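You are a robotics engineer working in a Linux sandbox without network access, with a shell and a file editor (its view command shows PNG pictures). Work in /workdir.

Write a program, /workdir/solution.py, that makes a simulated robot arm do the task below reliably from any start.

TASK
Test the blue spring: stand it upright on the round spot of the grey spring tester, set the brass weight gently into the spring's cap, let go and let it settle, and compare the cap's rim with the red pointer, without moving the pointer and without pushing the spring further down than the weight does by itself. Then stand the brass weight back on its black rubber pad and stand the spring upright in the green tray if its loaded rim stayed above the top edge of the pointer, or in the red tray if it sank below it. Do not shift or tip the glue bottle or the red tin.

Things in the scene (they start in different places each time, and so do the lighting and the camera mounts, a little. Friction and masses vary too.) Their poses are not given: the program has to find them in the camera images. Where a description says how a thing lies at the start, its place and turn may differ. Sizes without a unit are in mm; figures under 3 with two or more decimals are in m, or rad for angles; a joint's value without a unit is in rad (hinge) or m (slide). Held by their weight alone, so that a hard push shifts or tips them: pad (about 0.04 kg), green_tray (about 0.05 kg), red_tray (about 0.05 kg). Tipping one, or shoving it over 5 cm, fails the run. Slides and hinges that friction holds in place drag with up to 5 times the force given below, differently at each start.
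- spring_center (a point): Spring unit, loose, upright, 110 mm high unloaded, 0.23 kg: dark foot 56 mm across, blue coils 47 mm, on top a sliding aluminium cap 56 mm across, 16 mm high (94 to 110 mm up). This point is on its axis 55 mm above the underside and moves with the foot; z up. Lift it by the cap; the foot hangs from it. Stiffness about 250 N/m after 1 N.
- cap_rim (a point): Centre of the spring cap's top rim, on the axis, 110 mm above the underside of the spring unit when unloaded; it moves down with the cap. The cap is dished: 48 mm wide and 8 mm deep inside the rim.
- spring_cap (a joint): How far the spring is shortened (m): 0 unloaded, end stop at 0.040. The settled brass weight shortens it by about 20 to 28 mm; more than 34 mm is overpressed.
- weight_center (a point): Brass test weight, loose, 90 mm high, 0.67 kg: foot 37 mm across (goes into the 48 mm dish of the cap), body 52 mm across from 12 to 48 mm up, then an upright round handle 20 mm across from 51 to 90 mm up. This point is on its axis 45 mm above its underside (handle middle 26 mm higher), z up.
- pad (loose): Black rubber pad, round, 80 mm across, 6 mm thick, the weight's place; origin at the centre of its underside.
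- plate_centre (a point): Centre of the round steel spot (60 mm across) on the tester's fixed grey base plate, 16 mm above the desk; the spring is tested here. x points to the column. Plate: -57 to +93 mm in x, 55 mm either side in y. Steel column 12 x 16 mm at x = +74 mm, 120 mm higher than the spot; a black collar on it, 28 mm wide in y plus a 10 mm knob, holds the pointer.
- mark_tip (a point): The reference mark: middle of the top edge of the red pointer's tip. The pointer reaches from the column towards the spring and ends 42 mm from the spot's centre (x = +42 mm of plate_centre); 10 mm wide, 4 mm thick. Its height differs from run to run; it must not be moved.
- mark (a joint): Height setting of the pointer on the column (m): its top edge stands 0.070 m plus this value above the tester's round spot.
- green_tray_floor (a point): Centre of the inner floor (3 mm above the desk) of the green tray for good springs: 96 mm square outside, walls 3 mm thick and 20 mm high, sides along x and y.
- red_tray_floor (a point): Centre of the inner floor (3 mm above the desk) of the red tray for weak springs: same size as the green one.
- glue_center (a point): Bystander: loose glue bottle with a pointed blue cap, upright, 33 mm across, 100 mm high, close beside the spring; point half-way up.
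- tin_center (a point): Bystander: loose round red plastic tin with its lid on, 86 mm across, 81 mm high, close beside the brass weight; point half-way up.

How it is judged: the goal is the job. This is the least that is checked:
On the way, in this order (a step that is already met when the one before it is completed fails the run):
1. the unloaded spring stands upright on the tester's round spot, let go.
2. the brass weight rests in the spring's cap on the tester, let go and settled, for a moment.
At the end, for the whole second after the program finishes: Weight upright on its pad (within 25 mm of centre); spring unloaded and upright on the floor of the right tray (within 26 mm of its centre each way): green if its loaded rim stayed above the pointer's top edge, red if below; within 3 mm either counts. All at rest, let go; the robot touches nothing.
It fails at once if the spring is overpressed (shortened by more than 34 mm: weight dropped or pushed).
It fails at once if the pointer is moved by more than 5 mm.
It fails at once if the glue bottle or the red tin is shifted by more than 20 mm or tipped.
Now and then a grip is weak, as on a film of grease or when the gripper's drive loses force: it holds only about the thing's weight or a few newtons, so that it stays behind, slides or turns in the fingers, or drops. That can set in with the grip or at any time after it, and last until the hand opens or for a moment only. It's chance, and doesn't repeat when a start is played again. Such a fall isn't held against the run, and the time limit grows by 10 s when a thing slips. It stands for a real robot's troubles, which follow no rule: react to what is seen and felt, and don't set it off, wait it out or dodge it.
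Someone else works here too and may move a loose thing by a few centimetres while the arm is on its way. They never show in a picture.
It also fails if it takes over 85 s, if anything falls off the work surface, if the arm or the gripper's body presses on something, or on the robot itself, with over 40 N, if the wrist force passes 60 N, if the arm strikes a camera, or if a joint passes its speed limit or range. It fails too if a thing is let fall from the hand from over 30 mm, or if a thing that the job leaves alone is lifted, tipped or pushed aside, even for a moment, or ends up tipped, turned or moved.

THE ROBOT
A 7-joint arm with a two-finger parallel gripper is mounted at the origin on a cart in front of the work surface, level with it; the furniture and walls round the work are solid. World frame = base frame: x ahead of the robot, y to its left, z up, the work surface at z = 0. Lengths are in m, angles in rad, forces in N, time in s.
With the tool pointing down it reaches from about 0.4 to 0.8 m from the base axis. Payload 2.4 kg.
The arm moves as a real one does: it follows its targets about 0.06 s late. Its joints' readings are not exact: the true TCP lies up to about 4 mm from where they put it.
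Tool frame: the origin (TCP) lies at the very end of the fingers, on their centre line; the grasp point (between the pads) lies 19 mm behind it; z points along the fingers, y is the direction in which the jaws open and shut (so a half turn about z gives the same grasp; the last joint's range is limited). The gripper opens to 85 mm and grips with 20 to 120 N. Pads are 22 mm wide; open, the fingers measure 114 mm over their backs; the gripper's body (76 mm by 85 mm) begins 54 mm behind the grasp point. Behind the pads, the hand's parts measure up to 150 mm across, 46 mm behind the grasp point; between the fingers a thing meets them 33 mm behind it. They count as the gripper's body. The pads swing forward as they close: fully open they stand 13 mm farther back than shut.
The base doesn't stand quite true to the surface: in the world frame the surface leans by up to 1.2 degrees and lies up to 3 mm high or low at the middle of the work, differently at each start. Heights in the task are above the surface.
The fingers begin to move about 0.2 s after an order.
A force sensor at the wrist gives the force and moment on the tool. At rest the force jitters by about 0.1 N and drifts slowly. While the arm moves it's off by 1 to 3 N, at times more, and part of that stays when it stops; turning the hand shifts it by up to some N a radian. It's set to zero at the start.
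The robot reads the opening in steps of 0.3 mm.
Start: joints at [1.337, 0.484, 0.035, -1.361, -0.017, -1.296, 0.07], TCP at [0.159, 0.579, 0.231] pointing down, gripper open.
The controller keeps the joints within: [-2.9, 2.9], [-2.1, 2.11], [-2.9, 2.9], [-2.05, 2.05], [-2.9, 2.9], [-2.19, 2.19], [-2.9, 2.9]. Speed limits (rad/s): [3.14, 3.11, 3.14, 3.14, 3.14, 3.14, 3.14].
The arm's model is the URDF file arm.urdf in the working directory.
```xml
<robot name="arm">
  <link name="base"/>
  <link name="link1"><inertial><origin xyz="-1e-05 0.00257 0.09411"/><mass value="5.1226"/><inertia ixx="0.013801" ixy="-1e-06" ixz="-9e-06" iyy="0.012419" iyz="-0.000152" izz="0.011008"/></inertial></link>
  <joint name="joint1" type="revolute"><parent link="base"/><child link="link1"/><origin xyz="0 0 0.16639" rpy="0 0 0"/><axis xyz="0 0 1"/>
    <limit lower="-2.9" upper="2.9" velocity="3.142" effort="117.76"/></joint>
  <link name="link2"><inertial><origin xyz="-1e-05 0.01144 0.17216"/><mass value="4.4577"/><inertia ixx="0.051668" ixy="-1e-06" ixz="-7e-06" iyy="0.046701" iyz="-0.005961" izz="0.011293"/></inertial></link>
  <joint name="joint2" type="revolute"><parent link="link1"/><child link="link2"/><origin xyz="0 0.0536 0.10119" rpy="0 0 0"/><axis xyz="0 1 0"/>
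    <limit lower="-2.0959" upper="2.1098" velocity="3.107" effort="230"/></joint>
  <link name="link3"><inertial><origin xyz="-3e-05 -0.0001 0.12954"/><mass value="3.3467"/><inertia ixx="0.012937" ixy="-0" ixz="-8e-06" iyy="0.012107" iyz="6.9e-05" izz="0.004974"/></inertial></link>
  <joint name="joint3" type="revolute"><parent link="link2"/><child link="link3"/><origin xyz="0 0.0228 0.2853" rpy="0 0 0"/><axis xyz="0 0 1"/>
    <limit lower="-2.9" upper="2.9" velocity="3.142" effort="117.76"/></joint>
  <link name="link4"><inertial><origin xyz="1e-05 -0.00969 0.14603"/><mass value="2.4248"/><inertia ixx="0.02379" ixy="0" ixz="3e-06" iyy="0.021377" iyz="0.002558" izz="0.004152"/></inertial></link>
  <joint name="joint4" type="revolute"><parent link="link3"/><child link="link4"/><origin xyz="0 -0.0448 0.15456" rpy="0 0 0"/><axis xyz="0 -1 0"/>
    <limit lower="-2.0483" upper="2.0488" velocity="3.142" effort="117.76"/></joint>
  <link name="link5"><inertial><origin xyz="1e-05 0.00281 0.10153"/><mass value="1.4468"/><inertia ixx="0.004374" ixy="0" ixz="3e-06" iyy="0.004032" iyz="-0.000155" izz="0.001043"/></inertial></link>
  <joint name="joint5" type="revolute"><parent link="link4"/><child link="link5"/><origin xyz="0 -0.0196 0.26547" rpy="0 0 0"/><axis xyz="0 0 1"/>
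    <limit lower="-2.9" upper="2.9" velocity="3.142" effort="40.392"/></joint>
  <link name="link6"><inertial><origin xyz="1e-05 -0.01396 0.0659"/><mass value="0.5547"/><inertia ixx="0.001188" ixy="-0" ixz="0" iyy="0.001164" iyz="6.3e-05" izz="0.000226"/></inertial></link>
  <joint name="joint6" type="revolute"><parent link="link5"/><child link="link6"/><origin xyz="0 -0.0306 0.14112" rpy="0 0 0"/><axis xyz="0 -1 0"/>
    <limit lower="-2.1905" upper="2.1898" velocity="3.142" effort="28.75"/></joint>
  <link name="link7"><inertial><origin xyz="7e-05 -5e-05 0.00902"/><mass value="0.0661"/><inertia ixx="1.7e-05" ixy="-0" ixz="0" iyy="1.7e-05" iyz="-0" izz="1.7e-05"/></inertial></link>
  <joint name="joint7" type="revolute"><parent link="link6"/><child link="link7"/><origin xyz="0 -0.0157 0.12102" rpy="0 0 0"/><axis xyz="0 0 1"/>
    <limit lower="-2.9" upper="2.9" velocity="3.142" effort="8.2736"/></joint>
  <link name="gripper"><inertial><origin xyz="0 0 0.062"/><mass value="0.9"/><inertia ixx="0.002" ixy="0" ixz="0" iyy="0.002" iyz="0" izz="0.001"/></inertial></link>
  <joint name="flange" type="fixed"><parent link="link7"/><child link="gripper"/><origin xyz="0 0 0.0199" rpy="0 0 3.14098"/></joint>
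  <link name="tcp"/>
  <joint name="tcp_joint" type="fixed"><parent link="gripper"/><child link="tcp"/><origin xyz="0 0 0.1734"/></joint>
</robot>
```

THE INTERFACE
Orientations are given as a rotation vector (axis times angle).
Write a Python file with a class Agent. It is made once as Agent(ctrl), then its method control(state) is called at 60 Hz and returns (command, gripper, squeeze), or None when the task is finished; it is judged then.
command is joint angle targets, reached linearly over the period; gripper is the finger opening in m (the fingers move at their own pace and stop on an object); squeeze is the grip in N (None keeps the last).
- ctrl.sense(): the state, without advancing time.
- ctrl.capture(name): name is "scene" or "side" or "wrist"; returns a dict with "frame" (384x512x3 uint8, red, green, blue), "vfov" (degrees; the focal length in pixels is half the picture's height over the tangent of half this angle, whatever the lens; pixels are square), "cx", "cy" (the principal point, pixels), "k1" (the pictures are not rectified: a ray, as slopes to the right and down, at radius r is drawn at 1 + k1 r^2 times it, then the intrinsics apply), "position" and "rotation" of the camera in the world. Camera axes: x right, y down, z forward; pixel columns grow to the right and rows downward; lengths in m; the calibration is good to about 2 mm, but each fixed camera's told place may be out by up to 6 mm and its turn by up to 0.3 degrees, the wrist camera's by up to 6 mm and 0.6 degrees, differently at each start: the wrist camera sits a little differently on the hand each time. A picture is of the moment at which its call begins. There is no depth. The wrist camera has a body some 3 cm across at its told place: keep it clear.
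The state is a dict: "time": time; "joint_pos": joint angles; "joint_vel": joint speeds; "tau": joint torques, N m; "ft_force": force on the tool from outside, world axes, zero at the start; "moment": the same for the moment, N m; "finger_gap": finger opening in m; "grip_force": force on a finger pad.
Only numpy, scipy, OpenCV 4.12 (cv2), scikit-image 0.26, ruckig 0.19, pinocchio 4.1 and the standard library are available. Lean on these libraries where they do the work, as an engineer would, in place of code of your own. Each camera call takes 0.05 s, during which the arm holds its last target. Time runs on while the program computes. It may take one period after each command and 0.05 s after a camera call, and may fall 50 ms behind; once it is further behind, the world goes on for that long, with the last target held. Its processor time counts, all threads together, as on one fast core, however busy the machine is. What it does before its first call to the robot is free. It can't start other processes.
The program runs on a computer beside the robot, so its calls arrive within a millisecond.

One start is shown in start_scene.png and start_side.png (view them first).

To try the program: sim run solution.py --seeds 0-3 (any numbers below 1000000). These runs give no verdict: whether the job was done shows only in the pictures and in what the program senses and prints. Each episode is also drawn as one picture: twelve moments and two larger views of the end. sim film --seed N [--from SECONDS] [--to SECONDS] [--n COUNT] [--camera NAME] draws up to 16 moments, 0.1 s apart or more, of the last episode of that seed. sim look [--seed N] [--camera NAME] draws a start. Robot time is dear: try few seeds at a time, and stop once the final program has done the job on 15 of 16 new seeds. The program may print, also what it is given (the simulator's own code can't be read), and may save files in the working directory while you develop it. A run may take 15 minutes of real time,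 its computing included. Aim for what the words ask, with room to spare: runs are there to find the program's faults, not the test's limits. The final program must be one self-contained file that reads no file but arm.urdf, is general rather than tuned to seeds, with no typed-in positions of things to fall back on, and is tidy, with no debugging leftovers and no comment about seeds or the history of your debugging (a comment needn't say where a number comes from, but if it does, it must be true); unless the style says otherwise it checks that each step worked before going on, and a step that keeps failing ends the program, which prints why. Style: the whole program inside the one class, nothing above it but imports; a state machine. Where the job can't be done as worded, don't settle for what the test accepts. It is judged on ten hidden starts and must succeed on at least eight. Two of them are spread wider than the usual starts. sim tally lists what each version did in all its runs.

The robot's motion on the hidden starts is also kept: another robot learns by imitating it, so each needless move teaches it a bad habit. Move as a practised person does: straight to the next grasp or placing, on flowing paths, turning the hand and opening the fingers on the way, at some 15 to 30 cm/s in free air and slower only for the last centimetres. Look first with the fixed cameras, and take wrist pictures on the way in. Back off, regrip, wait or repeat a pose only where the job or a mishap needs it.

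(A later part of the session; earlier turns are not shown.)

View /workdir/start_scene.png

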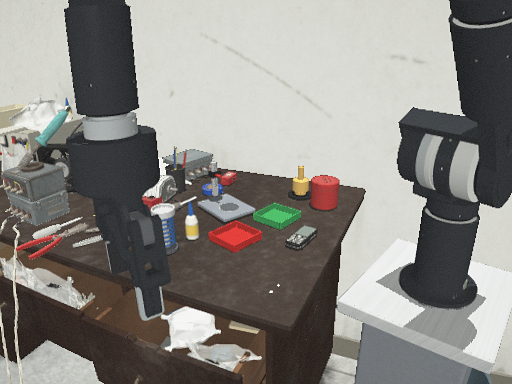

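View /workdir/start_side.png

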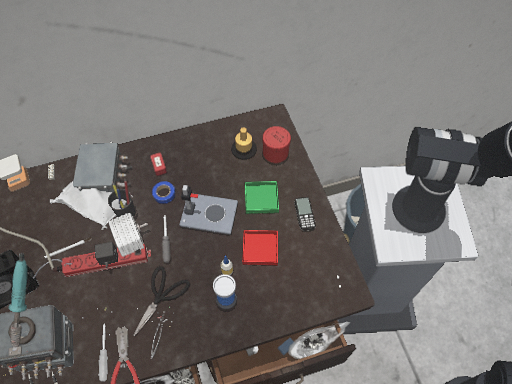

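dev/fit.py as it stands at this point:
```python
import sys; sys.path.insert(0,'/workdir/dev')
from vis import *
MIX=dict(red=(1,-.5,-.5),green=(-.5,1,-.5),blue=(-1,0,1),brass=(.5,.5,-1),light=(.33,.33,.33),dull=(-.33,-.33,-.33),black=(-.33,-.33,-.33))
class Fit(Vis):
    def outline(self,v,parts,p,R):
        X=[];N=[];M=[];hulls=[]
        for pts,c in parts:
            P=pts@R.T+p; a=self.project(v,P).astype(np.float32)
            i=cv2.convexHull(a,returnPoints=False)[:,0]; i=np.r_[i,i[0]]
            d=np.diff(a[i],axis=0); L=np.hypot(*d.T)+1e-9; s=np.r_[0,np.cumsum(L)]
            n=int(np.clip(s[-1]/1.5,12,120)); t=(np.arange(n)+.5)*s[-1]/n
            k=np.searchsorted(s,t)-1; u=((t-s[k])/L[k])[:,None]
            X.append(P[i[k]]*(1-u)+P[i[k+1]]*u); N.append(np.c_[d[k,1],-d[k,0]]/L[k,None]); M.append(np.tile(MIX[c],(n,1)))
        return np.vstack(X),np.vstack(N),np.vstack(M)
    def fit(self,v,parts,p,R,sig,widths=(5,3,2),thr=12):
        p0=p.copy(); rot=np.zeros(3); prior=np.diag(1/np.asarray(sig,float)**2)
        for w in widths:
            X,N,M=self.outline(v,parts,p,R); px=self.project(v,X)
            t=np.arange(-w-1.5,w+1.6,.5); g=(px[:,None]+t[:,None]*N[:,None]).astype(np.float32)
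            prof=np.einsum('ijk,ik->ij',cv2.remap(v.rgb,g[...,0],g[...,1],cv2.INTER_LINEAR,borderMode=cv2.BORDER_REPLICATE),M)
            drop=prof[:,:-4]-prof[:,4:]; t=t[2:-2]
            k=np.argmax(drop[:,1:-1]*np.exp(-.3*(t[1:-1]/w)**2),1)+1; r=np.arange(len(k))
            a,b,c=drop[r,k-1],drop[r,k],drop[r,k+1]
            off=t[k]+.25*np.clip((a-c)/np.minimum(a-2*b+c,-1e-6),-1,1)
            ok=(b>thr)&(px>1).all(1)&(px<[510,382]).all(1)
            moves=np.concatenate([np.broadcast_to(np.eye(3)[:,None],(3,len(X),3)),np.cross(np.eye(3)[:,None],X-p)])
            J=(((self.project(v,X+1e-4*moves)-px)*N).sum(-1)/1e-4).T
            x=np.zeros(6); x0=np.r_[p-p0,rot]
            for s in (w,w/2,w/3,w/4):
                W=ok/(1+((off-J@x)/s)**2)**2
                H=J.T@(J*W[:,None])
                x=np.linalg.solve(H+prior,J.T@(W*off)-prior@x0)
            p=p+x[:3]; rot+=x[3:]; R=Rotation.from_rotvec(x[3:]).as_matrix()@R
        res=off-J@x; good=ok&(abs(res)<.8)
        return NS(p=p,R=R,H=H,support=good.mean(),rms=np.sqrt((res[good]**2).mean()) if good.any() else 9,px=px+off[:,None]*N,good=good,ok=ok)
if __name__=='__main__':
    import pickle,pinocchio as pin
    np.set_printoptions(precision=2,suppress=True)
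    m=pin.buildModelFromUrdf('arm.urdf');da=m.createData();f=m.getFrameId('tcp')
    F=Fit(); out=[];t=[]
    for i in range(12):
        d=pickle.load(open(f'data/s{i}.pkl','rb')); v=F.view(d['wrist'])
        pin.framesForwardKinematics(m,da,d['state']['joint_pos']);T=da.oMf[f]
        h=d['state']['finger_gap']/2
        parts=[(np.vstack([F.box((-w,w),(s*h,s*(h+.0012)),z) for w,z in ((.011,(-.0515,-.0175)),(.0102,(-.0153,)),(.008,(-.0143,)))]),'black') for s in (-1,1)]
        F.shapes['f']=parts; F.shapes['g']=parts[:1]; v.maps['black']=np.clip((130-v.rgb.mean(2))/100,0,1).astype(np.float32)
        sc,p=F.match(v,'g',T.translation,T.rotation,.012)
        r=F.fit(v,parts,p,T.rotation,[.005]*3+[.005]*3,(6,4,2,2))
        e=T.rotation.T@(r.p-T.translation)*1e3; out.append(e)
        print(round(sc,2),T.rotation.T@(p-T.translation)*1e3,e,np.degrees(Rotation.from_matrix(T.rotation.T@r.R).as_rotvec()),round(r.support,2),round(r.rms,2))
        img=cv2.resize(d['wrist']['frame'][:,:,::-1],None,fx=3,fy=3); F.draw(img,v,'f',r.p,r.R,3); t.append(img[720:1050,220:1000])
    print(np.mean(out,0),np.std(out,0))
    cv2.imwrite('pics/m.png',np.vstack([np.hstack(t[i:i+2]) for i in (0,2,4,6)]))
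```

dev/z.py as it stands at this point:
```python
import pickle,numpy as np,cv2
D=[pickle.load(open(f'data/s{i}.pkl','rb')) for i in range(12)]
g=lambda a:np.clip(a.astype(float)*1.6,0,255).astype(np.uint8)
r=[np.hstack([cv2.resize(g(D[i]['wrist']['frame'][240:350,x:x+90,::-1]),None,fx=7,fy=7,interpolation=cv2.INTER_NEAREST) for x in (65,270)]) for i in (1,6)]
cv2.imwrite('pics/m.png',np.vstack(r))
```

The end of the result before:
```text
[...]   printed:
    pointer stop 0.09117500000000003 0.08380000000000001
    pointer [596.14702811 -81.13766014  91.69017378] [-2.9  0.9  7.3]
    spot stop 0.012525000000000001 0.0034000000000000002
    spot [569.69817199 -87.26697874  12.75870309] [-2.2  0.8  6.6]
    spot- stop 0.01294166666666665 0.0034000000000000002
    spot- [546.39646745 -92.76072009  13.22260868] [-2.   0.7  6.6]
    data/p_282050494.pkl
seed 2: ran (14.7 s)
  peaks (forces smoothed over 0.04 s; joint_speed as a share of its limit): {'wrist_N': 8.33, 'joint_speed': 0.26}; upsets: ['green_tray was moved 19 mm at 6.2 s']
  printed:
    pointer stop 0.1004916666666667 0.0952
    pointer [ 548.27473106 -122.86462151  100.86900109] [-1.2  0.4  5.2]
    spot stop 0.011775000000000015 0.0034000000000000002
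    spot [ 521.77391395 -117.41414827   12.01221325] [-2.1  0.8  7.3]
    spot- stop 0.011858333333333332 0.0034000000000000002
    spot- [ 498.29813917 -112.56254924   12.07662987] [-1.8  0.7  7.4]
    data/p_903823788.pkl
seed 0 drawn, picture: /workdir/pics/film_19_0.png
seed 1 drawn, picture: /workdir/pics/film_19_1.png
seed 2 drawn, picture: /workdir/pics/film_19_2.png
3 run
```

```bash
cd /workdir; cat > solution.py <<'E'
from collections import Counter, defaultdict, deque
from types import SimpleNamespace

import cv2
import numpy as np
import pinocchio as pin
import ruckig
from scipy.stats import siegelslopes


class Agent:
    """Tests the spring with the brass weight and sorts it into a tray.

    A state machine: each state is a generator method `state_<name>` that yields once per control
    period and returns the name of the next state. `plan` picks the next job from where things
    were last seen, so every mishap leads back to it. A thing's place is the centre of its underside.
    """

    DT = 1 / 60
    SPEED, CLIMB, TURN_RATE, CREEP = .25, .18, 1.2, .022
    CLEARANCE = .015            # height kept above whatever is passed over
    CLUTTER = .022              # height of the trays and other flat things on the desk
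    WALL_SETBACK = .015         # the wall stands at least this far behind the desk's edge
    TRIES = 5

    SPRING_HEIGHT, DISH_DEPTH, POINTER_X = .110, .008, .042
    # width gripped, opening, squeeze, TCP height for the grip, full height, weight in N
    GRIPS = {"spring": SimpleNamespace(width=.056, opening=.085, squeeze=50, level=.082, height=.110, load=2.26),
             "weight": SimpleNamespace(width=.020, opening=.050, squeeze=70, level=.056, height=.090, load=6.57)}
    # height of the surface that is stood on, and how far from its centre still counts as on it
    SEATS = {"tester": (.016, .006), "spring": (.102, .007), "pad": (.006, .015),
             "red tray": (.003, .018), "green tray": (.003, .018)}
    # upright cylinders to keep clear of: offset along the thing's x, radius, top
    BULK = {"spring": [(0, .028, .110)], "weight": [(0, .026, .048), (0, .010, .090)], "tin": [(0, .043, .081)],
            "glue": [(0, .0165, .068), (0, .008, .100)], "tester": [(.049, .007, .120), (.076, .026, .136)]}
    # mix of red, green and blue that falls on leaving a surface of that colour
    EDGE_MIX = {"red": (1, -.5, -.5), "green": (-.5, 1, -.5), "blue": (-1, 0, 1), "brass": (.2, .8, -1),
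                "light": (.33, .33, .33), "metal": (.33, .33, .33), "steel": (-.2, .4, .8),
                "dull": (-.33, -.33, -.33), "black": (-.33, -.33, -.33), "rubber": (-3, 1.5, 1.5)}

    def __init__(self, ctrl):
        cv2.setNumThreads(1)
        self.ctrl = ctrl
        self.model = pin.buildModelFromUrdf("arm.urdf")
        self.data = self.model.createData()
        self.tcp_frame = self.model.getFrameId("tcp")
        self.build_shapes()

        self.across = self.axes(acceleration=[.9, .9, 4], jerk=[5, 5, 22])      # x, y, yaw
        self.upward = self.axes(acceleration=[.9], jerk=[7])                    # z
        self.q = self.sensed = self.pose = None
        self.opening, self.squeeze, self.lead = .085, 50, 0
        self.forces, self.tare = deque(maxlen=4), np.zeros(3)

        self.at, self.turned = {}, defaultdict(lambda: np.eye(3))
        self.wall = None
        self.camera_shift = np.zeros(3)
        self.thing = self.place = self.seat = None
        self.hang = None                        # the held thing's place in the tool frame
        self.sightings = [[]]                   # rays to the pointer, one list per seating of the spring
        self.sag = None                         # how far the weight pressed the rim down
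        self.attempts = Counter()
        self.state, self.running = "survey", self.state_survey()

    def control(self, state):
        self.sensed, self.pose = state, self.forward(state["joint_pos"])
        self.forces.append(np.array(state["ft_force"]))
        if self.q is None:
            self.q = np.array(state["joint_pos"], float)
            x, y, z = self.pose.translation
            self.across.input.current_position = [x, y, self.heading(self.pose.rotation)]
            self.upward.input.current_position = [z]
            self.halt()
        while self.state:
            try:
                next(self.running)
                return self.next_joints(), self.opening, self.squeeze
            except StopIteration as end:
                self.state = end.value
                self.running = self.state and getattr(self, "state_" + self.state)()
        return None

    # ------------------------------------------------------------------ states

    def state_survey(self):
        """Find everything with the side camera, and the wrist camera's true place from the finger pads."""
        self.attempts["survey"] += 1
        side = self.view(self.ctrl.capture("side"))
        square = [self.spin(a) for a in np.radians(np.arange(-45, 45, 15))]
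        searches = [("spring", "spring", [np.eye(3)]), ("weight", "weight", [np.eye(3)]), ("tin", "tin", [np.eye(3)]),
                    ("red tray", "red tray", square), ("green tray", "green tray", square),
                    ("tester", "spot", [self.spin(a) for a in np.radians(np.arange(-180, 180, 10))])]
        for name, cue, turns in searches:
            score, p, R = self.scan(side, name, cue, turns)
            if score < .45:
                yield from self.wait(.3)
                return "survey" if self.attempts["survey"] < self.TRIES else self.give_up(f"cannot find the {name}")
            fit = self.fit(side, self.edges[name], p, R, self.freedom(name, level=True), (3, 2, 2))
            self.at[name], self.turned[name] = fit.p, fit.R
        self.at["glue"] = self.match(side, self.shapes["glue"], self.at["spring"], np.eye(3), .13)[1]
        self.at["pad"] = self.at["weight"].copy()
        self.at["weight"][2] += self.SEATS["pad"][0]
        self.wall = self.find_wall(side)
        self.calibrate(self.view(self.ctrl.capture("wrist")))
        return "plan"

    def state_plan(self):
        """Pick the next job from what stands where."""
        yield from ()
        loaded = self.stands_on("weight", "spring")
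        if self.sag is None:
            if not self.stands_on("spring", "tester"):
                job = ("weight", "pad") if loaded else ("spring", "tester")
            elif loaded:
                return "compare"
            else:
                job = ("weight", "spring")
        elif not self.stands_on("weight", "pad"):
            job = ("weight", "pad")
        elif self.pointer_offset()[1] > .0012 and self.stands_on("spring", "tester"):
            return "sight"
        elif not self.stands_on("spring", self.right_tray()):
            job = ("spring", self.right_tray())
        else:
            return "finish"
        self.thing, self.place = job
        self.attempts[job] += 1
        if self.attempts[job] > self.TRIES:
            return self.give_up(f"cannot get the {self.thing} onto the {self.place}")
        return "approach"

    def state_approach(self):
        """Bring the open hand over the thing, correcting the aim from wrist pictures."""
        name, grip = self.thing, self.GRIPS[self.thing]
        self.opening = max(self.opening, grip.opening)
        if self.is_around(name):
            return "grasp"
        seen = False

        def aim():
            p = self.at[name]
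            onward = self.heading(self.turned["tester"])
            return p + [0, 0, grip.height + .012], self.best_yaw(p + [0, 0, grip.level], name, onward)

        def look(near):
            nonlocal seen
            view = yield from self.wrist_view()
            seen = self.locate(view, name)
            if name == "spring" and self.stands_on("spring", "tester"):
                self.sight_pointer(view)
            elif not near:
                self.locate(view, "glue" if name == "spring" else "tin")

        def leave():
            self.opening = grip.opening
            if name == "weight" and self.stands_on("spring", "tester"):
                self.sight_pointer((yield from self.wrist_view()))

        yield from self.travel(aim, look, leave)
        return "grasp" if seen else "search"

    def state_grasp(self):
        """Go down around the thing and close the fingers on it."""
        name, grip = self.thing, self.GRIPS[self.thing]
        level = self.at[name][2] + grip.level
        if self.is_around(name) and abs(self.height() - level) < .004:
            level = self.height()
        self.climb(level, .12)
        self.squeeze = grip.squeeze
        while True:
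            if np.linalg.norm(self.force()) > 8:
                self.halt()
                self.opening = grip.opening
                return "search"
            if self.time_left(self.upward) < .12:
                self.opening = grip.width - .012
                if self.time_left(self.upward) < self.DT:
                    break
            yield
        for _ in range(round(1.2 / self.DT)):
            yield
            if self.sensed["grip_force"] > 10 or self.sensed["finger_gap"] < grip.width - .008:
                break
        yield from self.wait(.05)
        self.hang = self.pose.actInv(self.at[name]) * [1, 0, 1]
        if abs(self.sensed["finger_gap"] - grip.width) > .004:
            return "search"
        self.seat = self.at[name].copy()
        if self.place.endswith("tray"):
            self.place = self.right_tray()
        return "lift"

    def state_lift(self):
        """Start upward and see that the thing comes along; if it lags, put it back for a new grip."""
        start, hang = self.pose.translation[2], self.hang[2]
        self.climb(self.height() + .06, self.CLIMB)
        while self.pose.translation[2] < start + .010:
            yield
        held = self.check_hold((yield from self.wrist_view()))
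        if self.has_dropped():
            return "search"
        if not held or self.hang[2] > hang + .006:
            print(f"the {self.thing} lags in the fingers")
            self.place = None
            return "lower"
        return "carry"

    def state_carry(self):
        """Take the thing to just above its place."""
        name, place = self.thing, self.place
        seen = False

        def aim():
            self.seat = self.at[place] + [0, 0, self.SEATS[place][0]]
            yaw = self.best_yaw(self.seat + [0, 0, self.hang[2]], name, self.heading(self.turned["tester"]), place)
            tcp = self.seat - self.hand_rotation(self.seat + [0, 0, self.hang[2]], yaw) @ self.hang
            return tcp + [0, 0, .022], yaw

        def look(near):
            nonlocal seen
            view = yield from self.wrist_view()
            self.check_hold(view)
            seen = self.locate(view, place) or seen
            if place == "spring" and not near:
                self.sight_pointer(view)

        if not (yield from self.travel(aim, look)):
            return "search"
        if not seen:
            print(f"the {place} was not seen on the way in")
        return "load" if place == "spring" else "lower"

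    def state_lower(self):
        """Lower the thing until the surface takes its weight."""
        load = self.GRIPS[self.thing].load
        touch = self.seat[2] + self.hang[2]
        hanging = deque([-load], maxlen=40)
        while True:
            above = self.pose.translation[2] - touch
            self.climb(touch - .04, self.easing(self.height() - touch - .006))
            yield
            if self.has_dropped() or above < -.030:
                self.halt()
                return "search"
            push = self.force()[2]
            rise = push - np.median(hanging)
            hanging.append(push)
            if rise > (min(.7 * load, 2.5) if above < .010 else load + 4):
                self.halt(self.pose.translation[2] - .0004)
                yield from self.wait(.1)
                if self.force()[2] - np.median(hanging) > .6 * load:
                    return "release"

    def state_load(self):
        """Lower the weight into the cap until the spring carries nearly all of it."""
        load = self.GRIPS["weight"].load
        touch = self.seat[2] + self.hang[2]
        hanging = deque([-load], maxlen=20)
        self.sightings.append([])
        while True:
            pressed = touch - self.pose.translation[2]
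            if pressed < -.004:
                hanging.append(self.force()[2])
            carried = min(np.median(hanging) + load, 0) - self.force()[2]
            if self.has_dropped():
                self.halt()
                return "search"
            if pressed > .025 or carried < (.7 if pressed > .008 else -3):
                break
            self.climb(touch - .03, self.easing(self.height() - touch) * (1 if carried > 2.5 or pressed < 0 else .6))
            yield
        self.halt()
        self.at["weight"] = self.pose.act(self.hang)
        # Easing the fingers open lets the weight slide the last of the way instead of dropping.
        gap = self.sensed["finger_gap"]
        for self.opening in np.linspace(gap - .0005, gap + .003, 24):
            yield
        return "release"

    def state_release(self):
        """Open the hand and see where the thing stands."""
        name, grip = self.thing, self.GRIPS[self.thing]
        self.at[name], self.hang = self.pose.act(self.hang), None
        self.opening = grip.opening
        for _ in range(round(1 / self.DT)):
            yield
            if self.sensed["finger_gap"] > grip.width + .020:
                break
        self.tare += self.force()
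        view = yield from self.wrist_view()
        if not self.locate(view, name):
            return "search"
        if name == "spring" and self.stands_on("spring", "tester"):
            self.sightings.append([])
            self.sight_pointer(view)
        return "plan"

    def state_compare(self):
        """With the weight let go and settled, measure the rim against the pointer."""
        self.attempts["compare"] += 1
        if self.attempts["compare"] > self.TRIES:
            return self.give_up("cannot read the loaded rim")
        self.thing, self.place = "weight", "pad"
        if not self.is_around("weight"):
            p = self.at["weight"]
            yield from self.travel(lambda: (p + [0, 0, .11], self.best_yaw(p + [0, 0, .056], "weight")))
        before = self.at["weight"].copy()
        yield from self.wait(.8)
        view = yield from self.wrist_view()
        if not self.locate(view, "weight"):
            return "search"
        if np.linalg.norm(self.at["weight"] - before) < .002:
            self.sag = self.read_sag(view)
        return "plan"

    def state_sight(self):
        """Look at cap and pointer from two sides, when the pictures taken in passing were not enough."""
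        self.attempts["sight"] += 1
        if self.attempts["sight"] > 2:
            return self.give_up("cannot measure the pointer's height")
        R = self.turned["tester"]
        nearer = np.sign((self.pose.translation - self.at["spring"]) @ R[:, 1]) or 1
        for side in (nearer, -nearer):
            goal = self.at["spring"] + R @ [-.03, .06 * side, .16], self.heading(R)
            yield from self.travel(lambda: goal)
            self.sight_pointer((yield from self.wrist_view()))
        return "plan"

    def state_search(self):
        """The thing is not where it should be: let go, rise and look for it."""
        name = self.thing
        print(f"lost the {name} at {self.sensed['time']:.1f} s")
        yield
        return None

    def state_finish(self):
        """Draw the open hand up, clear of the spring."""
        margin = self.rim_above_pointer()
        print(f"loaded rim {abs(margin) * 1e3:.1f} mm {'above' if margin > 0 else 'below'} the pointer: {self.right_tray()}")
        self.climb(max(self.height(), self.at["spring"][2] + self.SPRING_HEIGHT + .02), self.CLIMB)
        while self.time_left(self.upward) > self.DT:
            yield
        return None

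    def give_up(self, why):
        print("giving up:", why)

    # ------------------------------------------------------------------ what is known

    def stands_on(self, name, place):
        height, slack = self.SEATS[place]
        offset = self.at[name] - self.at[place] - [0, 0, height]
        lowest = -.040 if place == "spring" else -.010
        return np.linalg.norm(offset[:2]) < slack and lowest < offset[2] < .010

    def is_around(self, name):
        offset = self.pose.translation - self.at[name]
        return np.linalg.norm(offset[:2]) < .004 and offset[2] < self.GRIPS[name].height

    def force(self):
        return np.mean(self.forces, 0) - self.tare

    def has_dropped(self):
        return self.hang is not None and self.sensed["finger_gap"] < self.GRIPS[self.thing].width - .006

    def pointer_offset(self):
        """The pointer's tip from the unloaded spring's underside, and the uncertainty of its height.

        Each seating of the spring is triangulated by itself; their heights are then pooled.
        """
        guess = self.at["tester"] + self.turned["tester"] @ [self.POINTER_X, 0, .1] - self.at["spring"]
        prior = np.diag(1 / np.square([.01, .01, .03]))
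        offset, weights, heights = guess, [1 / .03 ** 2], [guess[2]]
        for rays in filter(None, self.sightings):
            across = [(np.eye(3) - np.outer(u, u)) / .0003 ** 2 for _, u in rays]
            spread = np.linalg.inv(prior + sum(across))
            offset = spread @ (prior @ guess + sum(Q @ origin for Q, (origin, _) in zip(across, rays)))
            weights.append(1 / spread[2, 2])
            heights.append(offset[2])
        return np.r_[offset[:2], np.average(heights, weights=weights)], sum(weights) ** -.5

    def rim_above_pointer(self):
        return self.SPRING_HEIGHT - self.sag - self.pointer_offset()[0][2]

    def right_tray(self):
        return "green tray" if self.rim_above_pointer() > 0 else "red tray"

    # ------------------------------------------------------------------ paths

    def travel(self, aim, look=None, leave=None):
        """Flow to the (point, yaw) that `aim` gives, over whatever is in the way; False if the load drops.

        `leave` runs once the start is left behind; `look` runs on the way in and again just short of the goal.
        """
        start, (goal, yaw) = self.position(), aim()
        looked_far, final_looks = False, 3
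        while not self.has_dropped():
            remaining = np.linalg.norm(goal[:2] - self.position()[:2])
            seconds = self.steer(start, goal, yaw)
            if leave and np.linalg.norm(self.position()[:2] - start[:2]) > .06:
                yield from leave()
                leave = None
            elif look and not looked_far and .03 < remaining < .085 and any(self.across.input.current_velocity):
                looked_far = True
                yield from look(False)
                goal, yaw = aim()
            elif seconds < .2 and abs(self.height() - goal[2]) < .035:
                if not look or not final_looks:
                    return True
                final_looks -= 1
                old = goal
                yield from look(True)
                goal, yaw = aim()
                if np.linalg.norm(goal[:2] - old[:2]) < .004:
                    final_looks = 0
            else:
                yield
        self.halt()
        return False

    def steer(self, start, goal, yaw):
        """Set this period's targets; the sideways move waits until the climb will clear its path in time."""
        here, line = self.position(), self.across.input
        step = abs(goal[:2] - here[:2])
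        speed = self.SPEED * max(step.max() / (np.linalg.norm(step) + 1e-9), .71)
        line.control_interface = ruckig.ControlInterface.Position
        line.target_position, line.max_velocity = [goal[0], goal[1], yaw], [speed, speed, self.TURN_RATE]
        seconds = self.time_left(self.across)
        times = np.linspace(0, seconds, 40)
        path = np.array([self.across.path.at_time(t)[0] for t in times])
        floor = self.floor(path, start, goal)
        top = max(floor.max(), goal[2] + min(.02, .15 * np.linalg.norm(step)))
        glide = np.clip((here[2] - goal[2]) / (seconds + .05), .03, self.CLIMB)
        self.climb(top, self.CLIMB if top > here[2] else glide)
        self.time_left(self.upward)
        heights = np.array([self.upward.path.at_time(t)[0][0] for t in times])
        if np.any((heights < floor - self.CLEARANCE / 2)[1:]):
            line.control_interface = ruckig.ControlInterface.Velocity
            return np.inf
        return seconds

    def floor(self, path, start, goal):
        """Lowest safe TCP height at each (x, y, yaw) of a path; the margins narrow towards its ends."""
        from_start, to_goal = (np.linalg.norm(path[:, :2] - end[:2], axis=1) for end in (start, goal))
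        margin = np.minimum(.004 + .3 * np.minimum(from_start, to_goal), .02)
        held = self.thing if self.hang is not None else None
        gaps, heights, _ = self.gaps(path, max(self.opening, self.sensed["finger_gap"]), held, [held])
        floor = np.where(gaps < margin[:, None, None], heights, 0).max((1, 2))
        desk = self.at["tester"][2] + self.CLUTTER + (self.hang[2] if held else 0)
        return np.maximum(floor, np.where(from_start > .002, desk, 0)) + self.CLEARANCE

    def gaps(self, poses, opening, held, ignored):
        """For hand poses (x, y, yaw): each hand part's sideways gap to each obstacle, the TCP height
        below which the pair can meet, and each part's gap to the wall."""
        finger, knuckle = opening / 2 + .006, .040 + .2 * opening
        parts = [(0, s * finger, .014, 0) for s in (-1, 1)] + [(0, s * knuckle, .020, .040) for s in (-1, 1)]
        parts += [(0, 0, .043, .070), (.084, .024, .022, .120)]         # body and camera
        parts += [(0, 0, .028, -self.hang[2])] if held else []
        x, y, radius, bottom = np.array(parts).T
        c, s = np.cos(poses[:, 2:]), np.sin(poses[:, 2:])
        centres = poses[:, None, :2] + np.stack([c * x + s * y, s * x - c * y], -1)
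        things = np.array([[*(self.at[name] + self.turned[name] @ [offset, 0, top]), r]
                           for name, bulk in self.BULK.items() if name not in ignored for offset, r, top in bulk])
        gaps = np.linalg.norm(centres[:, :, None] - things[:, :2], axis=-1) - radius[:, None] - things[:, 3]
        normal, distance = self.wall
        return gaps, things[:, 2] - bottom[:, None], distance - centres @ normal - radius

    def best_yaw(self, tcp, name, onward=None, place=None):
        """The yaw at which the open hand has room at `tcp` for the least turning, now and `onward`."""
        now = self.across.input.current_position[2]
        yaws = np.arctan2(tcp[1], tcp[0]) + np.linspace(-2.5, 2.5, 101)
        poses = np.c_[np.tile(tcp[:2], (len(yaws), 1)), yaws]
        gaps, heights, wall = self.gaps(poses, self.GRIPS[name].opening, None, [name, place])
        room = np.where(heights > tcp[2] - .005, gaps, 1).min((1, 2))
        cost = np.maximum(.025 - room, 0) ** 2 * 2e4 + np.maximum(.035 - wall.min(1), 0) ** 2 * 2e4
        cost += abs(yaws - now) + (0 if onward is None else .5 * (yaws - onward) ** 2)
        return yaws[np.argmin(cost)]

    # ------------------------------------------------------------------ motion

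    def axes(self, acceleration, jerk):
        n = len(jerk)
        limits = ruckig.InputParameter(n)
        limits.max_velocity, limits.max_acceleration, limits.max_jerk = [self.SPEED] * n, acceleration, jerk
        limits.synchronization = ruckig.Synchronization.Phase
        return SimpleNamespace(solver=ruckig.Ruckig(n, self.DT), input=limits, path=ruckig.Trajectory(n))

    @staticmethod
    def time_left(axes):
        axes.solver.calculate(axes.input, axes.path)
        return axes.path.duration

    def height(self):
        return self.upward.input.current_position[0]

    def position(self):
        return np.array([*self.across.input.current_position[:2], self.height()])

    def climb(self, z, speed):
        line = self.upward.input
        line.control_interface = ruckig.ControlInterface.Position
        line.target_position, line.max_velocity = [z], [speed]

    def easing(self, distance):
        """Speed of a descent that slows to a creep within `distance`."""
        return min(.12, np.sqrt(self.CREEP ** 2 + .5 * max(distance - .004, 0)))

    def halt(self, z=None):
        """Brake to rest; given a height, stop a creeping descent there at once."""
        for axes in (self.across, self.upward):
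            axes.input.control_interface = ruckig.ControlInterface.Velocity
        if z is not None:
            line = self.upward.input
            line.current_position, line.current_velocity, line.current_acceleration = [z], [0], [0]

    def wait(self, seconds):
        for _ in range(round(seconds / self.DT)):
            yield

    def forward(self, q):
        pin.framesForwardKinematics(self.model, self.data, np.asarray(q, float))
        return self.data.oMf[self.tcp_frame].copy()

    @staticmethod
    def spin(yaw):
        return pin.rpy.rpyToMatrix(0, 0, yaw)

    @staticmethod
    def heading(R):
        return np.arctan2(R[1, 0], R[0, 0])

    def hand_rotation(self, tcp, yaw):
        """Tool pointing down, leaning only as far as keeps the elbow off its limits."""
        shoulder, tool, folded, stretched = .2676, .3143, .455, .832
        radius, rise = np.hypot(tcp[0], tcp[1]), tcp[2] + tool - shoulder
        near, far = (np.sqrt(max(reach ** 2 - rise ** 2, 0)) for reach in (folded, stretched))
        outward = .004 * (np.logaddexp(0, (near - radius) / .004) - np.logaddexp(0, (radius - far) / .004))
        lean = pin.exp3(np.array([-tcp[1], tcp[0], 0]) / radius * outward / tool)
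        return lean @ self.spin(yaw) @ np.diag([1., -1, -1])

    def next_joints(self):
        for axes in (self.across, self.upward):
            self.time_left(axes)
            line = axes.input
            line.current_position, line.current_velocity, line.current_acceleration = \
                axes.path.at_time((1 + self.lead) * self.DT)
        self.lead = 0
        tcp = self.position()
        R = self.hand_rotation(tcp, self.across.input.current_position[2])
        q = self.q
        for _ in range(2):
            pose = self.forward(q)
            error = np.r_[tcp - pose.translation, pin.log3(R @ pose.rotation.T)]
            J = pin.computeFrameJacobian(self.model, self.data, q, self.tcp_frame, pin.LOCAL_WORLD_ALIGNED)
            elbow_up = -.01 * q * (np.arange(7) == 2)
            q = q + elbow_up + J.T @ np.linalg.solve(J @ J.T + 1e-5 * np.eye(6), error - J @ elbow_up)
        self.q = np.clip(q, self.model.lowerPositionLimit + .01, self.model.upperPositionLimit - .01)
        return self.q

    # ------------------------------------------------------------------ looking at things

    def wrist_view(self):
        """A wrist picture with the hand blanked out. The path runs ahead around the call, which holds the arm."""
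        self.lead = 1
        yield
        view = self.view(self.ctrl.capture("wrist"))
        self.lead = 2
        view.p = view.p - self.pose.rotation @ self.camera_shift
        half = self.sensed["finger_gap"] / 2
        tip = .013 * (half / .0425) ** 2.5
        parts = [self.cylinder(.036, -.102, -.120)]
        for s in (-1, 1):
            parts.append(self.box((-.013, .013), (s * (half - .001), s * (half + .016)), (-tip, -tip - .045)))
            parts.append(np.vstack([self.box((-.016, .016), (s * (half + .002), s * (half + .032)), (-tip - .042,)),
                                    self.box((-.018, .018), (s * .014, s * .075), (-.090,))]))
        for points in parts:
            self.blank(view, points @ self.pose.rotation.T + self.pose.translation)
        return view

    def calibrate(self, view):
        """Measure how far the open pads seem to lie from where they are: the wrist camera's mounting error."""
        half, R, p = self.sensed["finger_gap"] / 2, self.pose.rotation, self.pose.translation
        face = ((.011, (-.0515, -.0205)), (.0095, (-.0165,)), (.006, (-.0143,)))
        pads = [(np.vstack([self.box((-w, w), (s * half, s * (half + .0012)), z) for w, z in face]), "black")
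                for s in (-1, 1)]
        fit = self.fit(view, pads, self.match(view, pads[:1], p, R, .012)[1], R, [.005] * 6)
        if fit.support > .5:
            self.camera_shift = R.T @ (fit.p - p)

    @staticmethod
    def freedom(name, level=False):
        """How far a fit may shift and turn a thing."""
        turns = name in ("tester", "red tray", "green tray")
        return [.005, .005, 1e-5 if level else .004, 1e-4, 1e-4, .1 if turns else 1e-4]

    def locate(self, view, name):
        """Update a thing's place from a wrist picture; False if it is not clearly seen."""
        fixed = name in ("tester", "glue", "tin")
        p, R = self.at[name], self.turned[name]
        score, found = self.match(view, self.shapes[name], p, R, .025 if fixed else .06)
        if score < .45:
            return False
        if np.linalg.norm(found - p) > .015:
            found = self.match(view, self.shapes[name], found, R, .01)[1]
        if name in ("glue", "tin"):
            self.at[name] = found
            return True
        fit = self.fit(view, self.edges[name], found, R, self.freedom(name))
        if fit.support < .5 or fit.count < 45:
            return False
        if name == "spring" and np.linalg.norm(fit.p[:2] - p[:2]) > .005:
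            self.sightings.append([])
        self.at[name], self.turned[name] = fit.p, fit.R
        return True

    def check_hold(self, view):
        """Measure where the held thing hangs and blank it out; False if it is not seen in the hand."""
        name, R = self.thing, self.pose.rotation @ np.diag([1., -1, -1])
        fit = self.fit(view, self.edges[name], self.pose.act(self.hang), R, self.freedom(name))
        if fit.support < .75:
            drops = [self.pose.act(self.hang + [0, 0, d]) for d in np.arange(.005, .03, .007)]
            fits = [self.fit(view, self.edges[name], p, R, self.freedom(name), (5, 3, 2)) for p in drops]
            fit = max([fit] + fits, key=lambda f: f.support)
        held = fit.support > .6
        if held:
            self.hang = self.pose.actInv(fit.p)
        for points in self.bodies[name]:
            self.blank(view, points @ R.T + self.pose.act(self.hang))
        return held

    def find_pointer(self, view):
        """Unit ray from the camera to the pointer's tip, or None."""
        R, parts = self.turned["tester"], self.shapes["pointer"]
        offset, doubt = self.pointer_offset()
        score, p = self.match(view, parts, self.at["spring"] + offset, R, .008 if doubt < .003 else .025)
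        self.blank(view, self.box((.015, .040), (-.012, .012), (-.006, .002)) @ R.T + p)
        fit = self.fit(view, parts, p, R, self.freedom("pointer", level=True), (3, 2, 2))
        if score < .45 or fit.support < .75 or fit.count < 18:
            return None
        return (fit.p - view.p) / np.linalg.norm(fit.p - view.p)

    def sight_pointer(self, view):
        """Note the ray to the pointer relative to the unloaded cap, so that errors of the camera's pose cancel."""
        cap = self.fit(view, self.edges["spring"], self.at["spring"], np.eye(3), self.freedom("spring"))
        ray = self.find_pointer(view)
        if ray is not None and cap.count > 130 and cap.support > .75:
            middle = np.array([0, 0, .107])
            level = self.at["tester"][2] + self.SEATS["tester"][0] + middle[2]
            foot = self.on_plane(view, self.project(view, cap.p + middle), level) - middle
            self.sightings[-1].append((view.p - foot, ray))

    def read_sag(self, view):
        """How far the loaded rim lies below its unloaded height, or None.

        The pointer gives the spring's axis in this picture, and the cap is slid along it to fit.
        """
        offset, doubt = self.pointer_offset()
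        foot = np.r_[self.at["spring"][:2], self.at["tester"][2] + self.SEATS["tester"][0]]
        by_weight = foot[2] + self.SEATS["spring"][0] - self.at["weight"][2]
        ray = self.find_pointer(view)
        if ray is not None and doubt < .003:
            foot = view.p + ray * (foot[2] + offset[2] - view.p[2]) / ray[2] - offset
        for points in self.bodies["weight"]:
            self.blank(view, points + self.at["weight"])
        cap = self.fit(view, self.shapes["spring"][1:], foot - [0, 0, by_weight], np.eye(3),
                       [1e-5, 1e-5, .01, 1e-4, 1e-4, 1e-4], (3, 2, 2))
        by_rim = foot[2] - cap.p[2]
        self.readings = by_weight, by_rim, cap.support, cap.count
        sag = (by_rim + by_weight) / 2 if cap.count > 20 and abs(by_rim - by_weight) < .005 else by_weight
        return sag if .016 < sag < .033 else None

    def scan(self, view, name, cue, turns):
        """Search the arm's whole reach for the shape `cue`, then try `name` there in each of `turns`."""
        anchors = [np.array([r * np.cos(a), r * np.sin(a), 0]) for r in (.43, .59, .75) for a in np.linspace(-.8, .8, 7)]
        hits = sorted((self.match(view, self.shapes[cue], p, np.eye(3), .1) for p in anchors), key=lambda h: -h[0])
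        places = []
        for score, p in hits:
            if len(places) < 3 and score >= .7 * hits[0][0] and all(np.linalg.norm(p - q) > .04 for q in places):
                places.append(p)
        shape = self.shapes[name] + (self.shapes[cue][1:] if cue != name else [])
        return max(((*self.match(view, shape, p, R, .02), R) for p in places for R in turns), key=lambda h: h[0])

    def find_wall(self, view):
        """The wall behind the desk's far edge, as (normal, distance), from where the dark desk ends."""
        x, y = np.meshgrid(np.linspace(.42, .80, 20), np.arange(0, -.55, -.002), indexing="ij")
        pixels = self.project(view, np.stack([x, y, 0 * x], -1)).astype(np.float32)
        grey = cv2.remap(view.rgb, pixels[..., 0], pixels[..., 1], cv2.INTER_LINEAR).mean(2)
        threshold = (np.percentile(grey[:, :120], 40) + np.median(grey[:, -25:])) / 2
        slope, intercept = siegelslopes(y[0, np.argmax(np.cumsum(np.sign(threshold - grey), 1), 1)], x[:, 0])
        length = np.hypot(slope, 1)
        return np.array([slope, -1]) / length, -intercept / length + self.WALL_SETBACK

    # ------------------------------------------------------------------ model-based vision

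    def build_shapes(self):
        """Things as convex parts with a colour: `shapes` to find them, `edges` to fit them, `bodies` to blank them."""
        cylinder, box = self.cylinder, self.box
        tray = box((-.048, .048), (-.048, .048), (0, .020))
        plate = box((-.0565, .0925), (-.0545, .0545), (.010, .015))
        cap = cylinder(.0278, .094, .110)
        self.shapes = {
            "spring": [(cylinder(.0235, .012, .094), "blue"), (cap, "light")],
            "weight": [(cylinder(.0257, .012, .048), "brass"), (cylinder(.0099, .051, .090), "brass")],
            "tin": [(cylinder(.043, 0, .081), "red")],
            "glue": [(cylinder(.0165, .010, .045), "brass"),
                     (np.vstack([cylinder(.0165, .045, .055), cylinder(.008, .068)]), "light"),
                     (np.vstack([cylinder(.006, .068, .080), cylinder(.002, .100)]), "blue")],
            "pad": [(cylinder(.040, 0, .006), "rubber")],
            "red tray": [(tray, "red")],
            "green tray": [(tray, "green")],
            "tester": [(plate, "steel")],
            "spot": [(cylinder(.053, .016), "steel"), (cylinder(.0272, .016), "dull")],
            "pointer": [(box((0, .018), (-.0046, .0046), (-.0038, 0)), "red")]}
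        self.edges = dict(self.shapes, spring=[(cap, "metal"), (cylinder(.0278, .110), "metal")],
                          tester=self.shapes["tester"] + self.shapes["spot"][1:])
        self.bodies = {"spring": [cylinder(.030, 0, .012), cylinder(.025, 0, .094), cylinder(.030, .094, .110)],
                       "weight": [cylinder(.0268, .011, .048), cylinder(.011, .048, .090)]}

    @staticmethod
    def cylinder(radius, *heights):
        a = np.linspace(0, 2 * np.pi, 48, endpoint=False)
        return np.vstack([np.c_[radius * np.cos(a), radius * np.sin(a), np.full(len(a), z)] for z in heights])

    @staticmethod
    def box(xs, ys, zs):
        return np.array([(x, y, z) for x in xs for y in ys for z in zs], float)

    @staticmethod
    def view(shot):
        rgb = shot["frame"].astype(np.float32)
        r, g, b = rgb[::6, ::6].reshape(-1, 3).T
        warmth = (r - (g + b) / 2) / (g + 5)
        brown = warmth[(g > 45) & (g < 115) & (warmth > .03) & (warmth < .35)]
        return SimpleNamespace(
            rgb=rgb, free=np.ones(rgb.shape[:2], np.float32), desk_warmth=np.median(brown) if len(brown) else .1,
            f=rgb.shape[0] / 2 / np.tan(np.radians(shot["vfov"]) / 2), c=np.array([shot["cx"], shot["cy"]]),
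            k1=shot["k1"], p=np.array(shot["position"], float), R=pin.exp3(np.array(shot["rotation"], float)))

    @staticmethod
    def project(view, points):
        q = (points - view.p) @ view.R
        s = q[..., :2] / np.maximum(q[..., 2:], 1e-3)
        return view.c + view.f * s * (1 + view.k1 * np.minimum((s * s).sum(-1, keepdims=True), 2))

    @staticmethod
    def on_plane(view, pixel, z):
        s = drawn = (pixel - view.c) / view.f
        for _ in range(6):
            s = drawn / (1 + view.k1 * min(s @ s, 2))
        ray = view.R @ np.r_[s, 1]
        return view.p + ray * (z - view.p[2]) / ray[2]

    def blank(self, view, points):
        cv2.fillConvexPoly(view.free, cv2.convexHull(self.project(view, points).astype(np.int32)), 0)

    @staticmethod
    def likeness(rgb, colour, desk_warmth):
        """0 to 1 per pixel. Rubber and steel are told from the brown desk by hue, which shadows leave alone."""
        r, g, b = cv2.split(cv2.blur(rgb, (3, 3)) if colour in ("rubber", "steel") else rgb)

        def neutral():
            warmth = (r - (g + b) / 2) / (g + 5)
            return np.minimum(desk_warmth - warmth - .035, .3 - abs(warmth)) / .05

        return np.clip({"red": lambda: ((r - np.maximum(g, b)) / (r + 10) - .22) / .2,
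                        "green": lambda: ((g - np.maximum(r, b)) / (g + 10) - .05) / .2,
                        "blue": lambda: ((b - r) / (b + 10) - .12) / .15,
                        "brass": lambda: np.minimum(((np.minimum(r, g) - b) / (g + 10) - .12) / .18, (g - 50) / 30),
                        "light": lambda: (np.minimum(np.minimum(r, g), b) - 95) / 70,
                        "dull": lambda: (170 - g) / 45 * (b >= r - 4),
                        "black": lambda: (130 - g) / 100,
                        "rubber": lambda: np.minimum(neutral(), (100 - g) / 20),
                        "steel": lambda: np.minimum(neutral(), (g - 65) / 30)}[colour](), 0, 1)

    def match(self, view, parts, p, R, reach):
        """Slide the shape's coloured silhouette up to `reach` about p; returns the best score (0 to 1) and place."""
        scale = view.f / np.linalg.norm(p - view.p)
        step = max(1, round(scale * min(.0025, reach / 8)))
        rim, slack = max(2, round(.008 * scale / step)), int(reach * scale / step)
        outlines = [self.project(view, points @ R.T + p) / step for points, _ in parts]
        corner = np.floor(np.vstack(outlines).min(0)).astype(int) - rim - 1
        size = np.ceil(np.vstack(outlines).max(0)).astype(int) + rim + 2 - corner
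        if size.max() > 250:
            return 0., p
        colours = list(dict.fromkeys(colour for _, colour in parts))
        label = np.zeros(size[::-1], np.uint8)
        for outline, (_, colour) in zip(outlines, parts):
            hull = cv2.convexHull(np.round((outline - corner) * 16).astype(np.int32))
            cv2.fillConvexPoly(label, hull, colours.index(colour) + 1, shift=4)
        crop = np.float32([[1 / step, 0, slack - corner[0]], [0, 1 / step, slack - corner[1]]])
        rgb, free = (cv2.warpAffine(a, crop, tuple(size + 2 * slack), flags=cv2.INTER_NEAREST) for a in (view.rgb, view.free))

        def share(image, area):
            seen = area.sum() if free.all() else cv2.matchTemplate(free, area, cv2.TM_CCORR)
            return cv2.matchTemplate(image, area, cv2.TM_CCORR) / (.8 * seen + .2 * area.sum() + 1e-3)

        score = 0
        for i, colour in enumerate(colours):
            image = self.likeness(rgb, colour, view.desk_warmth).astype(np.float32) * free
            inside = (label == i + 1).astype(np.float32)
            ring = cv2.dilate(inside, cv2.getStructuringElement(cv2.MORPH_ELLIPSE, (2 * rim + 1,) * 2)) - inside
            score = score + np.sqrt(np.maximum(share(image, inside) - .6 * share(image, ring), 0)) / len(colours)
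        _, best, _, where = cv2.minMaxLoc(score)
        middle = p + R @ parts[-1][0].mean(0)
        pixel = self.project(view, middle) + (np.array(where) - slack) * step
        return best ** 2, p + self.on_plane(view, pixel, middle[2]) - middle

    def outline(self, view, parts, p, R):
        """Visible points of the silhouette, one per row: place (3), outward normal in the picture (2),
        colour mix (3), and whether the background may be lighter as well as darker."""
        rows, hulls = [], []
        for points, colour in parts:
            points = points @ R.T + p
            pixels = self.project(view, points).astype(np.float32)
            i = cv2.convexHull(pixels, returnPoints=False)[:, 0]
            i = np.r_[i, i[0]]
            side = np.diff(pixels[i], axis=0)
            length = np.hypot(*side.T) + 1e-9
            along = np.r_[0, np.cumsum(length)]
            n = int(np.clip(along[-1] / 1.5, 12, 120))
            t = (np.arange(n) + .5) * along[-1] / n
            k = np.searchsorted(along, t) - 1
            u = ((t - along[k]) / length[k])[:, None]
            rows.append(np.c_[points[i[k]] * (1 - u) + points[i[k + 1]] * u, np.c_[side[k, 1], -side[k, 0]] / length[k, None],
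                              np.tile([*self.EDGE_MIX[colour], colour == "metal"], (n, 1))])
            hulls.append(pixels[i])
        if [colour for _, colour in parts] == ["brass", "brass"]:       # no edge where brass overlaps brass
            rows = [own[[cv2.pointPolygonTest(other, tuple(a), False) < 0 for a in self.project(view, own[:, :3])]]
                    for own, other in zip(rows, hulls[::-1])]
        rows = np.vstack(rows)
        pixels = self.project(view, rows[:, :3]).astype(np.float32)
        return rows[cv2.remap(view.free, pixels[:, :1], pixels[:, 1:], cv2.INTER_NEAREST)[:, 0] > 0]

    def fit(self, view, parts, p, R, freedom, widths=(6, 4, 2, 2)):
        """Refine a pose by robust least squares on edges sought within `widths` pixels of the silhouette."""
        prior, moved = np.diag(1 / np.square(freedom)), np.zeros(6)
        for width in widths:
            rows = self.outline(view, parts, p, R)
            if len(rows) < 12:
                return SimpleNamespace(p=p, R=R, support=0, count=0)
            points, normals, mix, either = rows[:, :3], rows[:, 3:5], rows[:, 5:8], rows[:, 8] > 0
            pixels = self.project(view, points)
            t = np.arange(-width - 1.5, width + 1.6, .5)
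            grid = (pixels[:, None] + t[:, None] * normals[:, None]).astype(np.float32)
            rgb = cv2.remap(view.rgb, grid[..., 0], grid[..., 1], cv2.INTER_LINEAR, borderMode=cv2.BORDER_REPLICATE)
            profile = np.einsum("ijk,ik->ij", rgb, mix)
            drop, t = profile[:, :-4] - profile[:, 4:], t[3:-3]
            drop[either] = abs(drop[either])
            k = np.argmax(drop[:, 1:-1] * np.exp(-.5 * (t / width) ** 2), 1)
            before, peak, after = (drop[np.arange(len(k)), k + j] for j in range(3))
            offset = t[k] + .25 * np.clip((before - after) / np.minimum(before - 2 * peak + after, -1e-6), -1, 1)
            moves = np.concatenate([np.repeat(np.eye(3)[:, None], len(points), 1), np.cross(np.eye(3)[:, None], points - p)])
            J = ((self.project(view, points + 1e-4 * moves) - pixels) * normals).sum(-1).T / 1e-4
            x = np.zeros(6)
            for tolerance in width / np.arange(1, 5):
                trust = (peak > 12) / (1 + ((offset - J @ x) / tolerance) ** 2) ** 2
                x = np.linalg.solve(J.T @ (J * trust[:, None]) + prior, J.T @ (trust * offset) - prior @ moved)
            p, R, moved = p + x[:3], pin.exp3(x[3:]) @ R, moved + x
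        good = (peak > 12) & (abs(offset - J @ x) < .9)
        return SimpleNamespace(p=p, R=R, support=good.mean(), count=good.sum())
E
cat > dev/log.py <<'E'
import sys; sys.path.insert(0,'/workdir')
import solution, pickle, time, traceback, numpy as np
np.set_printoptions(precision=1,suppress=True,linewidth=200)
class Spy:
    def __init__(s,c,a): s.c=c; s.a=a
    def sense(s): return s.c.sense()
    def capture(s,n):
        r=s.c.capture(n); s.a.pics.append(dict(r,name=n,tag=str(s.a.state),st=s.a.sensed)); return r
class Agent(solution.Agent):
    def __init__(s,c):
        s.pics=[];s.log=[];s.txt=[];s.last=None; super().__init__(Spy(c,s))
    def say(s,*a): s.txt.append('%.2f [%d] '%(s.sensed['time'],len(s.pics)-1)+' '.join(map(str,a)))
    def locate(s,v,n,*a,**k):
        p=s.at[n].copy(); r=super().locate(v,n,*a,**k); s.say('  locate',n,r,s.at[n]*1e3,'d',(s.at[n]-p)*1e3,s.lm,s.lf); return r
    def match(s,*a): r=super().match(*a); s.lm='m%.2f'%r[0]; s.lf=''; return r
    def fit(s,*a): r=super().fit(*a); s.lf='f%.2f/%d'%(r.support,r.count); return r
    def check_hold(s,v): r=super().check_hold(v); s.say('  hold',r,s.hang*1e3,s.lf); return r
    def sight_pointer(s,v):
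        n=len(s.sightings[-1]); super().sight_pointer(v); o,d=s.pointer_offset(); s.say('  sight',len(s.sightings[-1])>n,o*1e3,'%.2f'%(d*1e3),s.lm,s.lf)
    def read_sag(s,v):
        r=super().read_sag(v); s.say('  sag',r,getattr(s,'readings',''),s.lf); return r
    def tamper(s,out): return out
    def control(s,st):
        t0=time.process_time()
        try: out=super().control(st)
        except Exception: print(traceback.format_exc()); out=None
        if s.state!=s.last: s.last=s.state; s.say(s.state,s.thing,s.place,s.pose.translation*1e3,'yaw %.0f'%np.degrees(s.across.input.current_position[2]),'F',s.force())
        s.log.append(dict(st,tag=str(s.state),cmd=np.r_[s.position(),s.across.input.current_position[2]],tcp=s.pose.translation.copy(),gap=s.opening,cpu=time.process_time()-t0))
        if out is None or st['time']>84:
            f='data/r_%d'%(time.time_ns()%10**9); pickle.dump((s.log,s.pics),open(f+'.pkl','wb')); open(f+'.txt','w').write('\n'.join(s.txt)+'\n'); print('LOG',f); return None
        return s.tamper(out)
E
cat > dev/run.sh <<'E'
#!/bin/bash
sim run ${2:-dev/log.py} --seeds $1 > data/out.txt
python - <<'P'
import re,os
s=None
for l in open('data/out.txt'):
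    m=re.match(r'seed (\d+):',l)
    if m: s=m[1]
    m=re.search(r'LOG (\S+)',l)
    if m:
        for e in ('.pkl','.txt'): os.replace(m[1]+e,f'data/r{s}{e}')
    elif 'printed:' not in l: print(l,end='')
P
E
chmod +x dev/run.sh
cat > dev/surv.py <<'E'
import sys; sys.path.insert(0,'/workdir')
import solution,pickle,time,glob,numpy as np
np.set_printoptions(precision=3,suppress=True,linewidth=220)
for i in range(12):
    d=pickle.load(open(f'data/s{i}.pkl','rb'))
    class C:
        def capture(s,n): return d[n]
    a=solution.Agent(C()); sc=[]; o=a.scan
    a.scan=lambda *x:(lambda r:(sc.append(round(r[0],2)),r)[1])(o(*x))
    t=time.process_time(); a.control(d['state']); print(i,'%.2f'%(time.process_time()-t),a.state,sc,a.at['tester'][:2],'%.0f'%np.degrees(a.heading(a.turned['tester'])),a.at['glue'][:2],a.wall,a.camera_shift*1e3,'yaw %.0f'%np.degrees(a.across.input.target_position[2]))
E
python dev/surv.py
```

```text
0 0.55 approach [0.92, 0.93, 0.87, 0.91, 0.95, 0.81] [ 0.581 -0.065] -13 [0.635 0.343] (array([ 0.249, -0.968]), np.float64(0.503812218694953)) [-3.272  1.434 -1.771] yaw 45
1 0.37 approach [0.81, 0.94, 0.89, 0.94, 0.95, 0.76] [ 0.56  -0.093] 13 [ 0.619 -0.284] (array([ 0.27 , -0.963]), np.float64(0.528067229703716)) [-2.544 -4.514 -0.536] yaw 71
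2 0.50 approach [0.67, 0.93, 0.89, 0.96, 0.91, 0.81] [ 0.52  -0.105] -11 [ 0.573 -0.313] (array([ 0.252, -0.968]), np.float64(0.5039439304294351)) [-4.496  0.308  1.361] yaw 82
3 0.36 approach [0.85, 0.94, 0.86, 0.96, 0.93, 0.81] [ 0.589 -0.129] 2 [0.604 0.262] (array([ 0.235, -0.972]), np.float64(0.5125454695826304)) [ 0.386 -0.306 -2.118] yaw 59
4 0.38 approach [0.79, 0.91, 0.88, 0.94, 0.9, 0.82] [ 0.598 -0.002] -12 [ 0.496 -0.172] (array([ 0.27 , -0.963]), np.float64(0.528067229703716)) [ 0.525 -0.409  5.253] yaw 31
5 0.54 approach [0.79, 0.93, 0.91, 0.96, 0.88, 0.73] [0.577 0.086] -6 [ 0.488 -0.184] (array([ 0.251, -0.968]), np.float64(0.5119001162990735)) [4.001 0.94  3.452] yaw 63
6 0.35 approach [0.92, 0.91, 0.88, 0.87, 0.93, 0.8] [0.558 0.06 ] -4 [0.697 0.33 ] (array([ 0.265, -0.964]), np.float64(0.5224130879629946)) [-0.137  1.307 -3.839] yaw 54
7 0.37 approach [0.88, 0.94, 0.86, 0.92, 0.9, 0.75] [0.493 0.034] -8 [0.611 0.348] (array([ 0.246, -0.969]), np.float64(0.5100287446894648)) [-0.437 -2.165 -0.875] yaw 60
8 0.35 approach [0.85, 0.88, 0.88, 0.91, 0.9, 0.8] [0.497 0.014] 8 [0.545 0.291] (array([ 0.252, -0.968]), np.float64(0.5281394930991417)) [-1.37  -2.669 -0.27 ] yaw 67
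9 0.50 approach [0.82, 0.87, 0.84, 0.88, 0.89, 0.77] [ 0.579 -0.08 ] 8 [0.486 0.323] (array([ 0.26 , -0.966]), np.float64(0.5075786403620608)) [-0.075  1.89  -0.651] yaw 72
10 0.36 approach [0.83, 0.93, 0.88, 0.94, 0.94, 0.8] [0.593 0.033] -10 [ 0.658 -0.162] (array([ 0.27 , -0.963]), np.float64(0.5157367233498175)) [-3.876 -4.254  3.071] yaw 33
11 0.35 approach [0.88, 0.87, 0.86, 0.96, 0.89, 0.78] [ 0.572 -0.089] -13 [0.515 0.23 ] (array([ 0.243, -0.97 ]), np.float64(0.5165636725751366)) [-4.957  1.178  2.797] yaw 43
```

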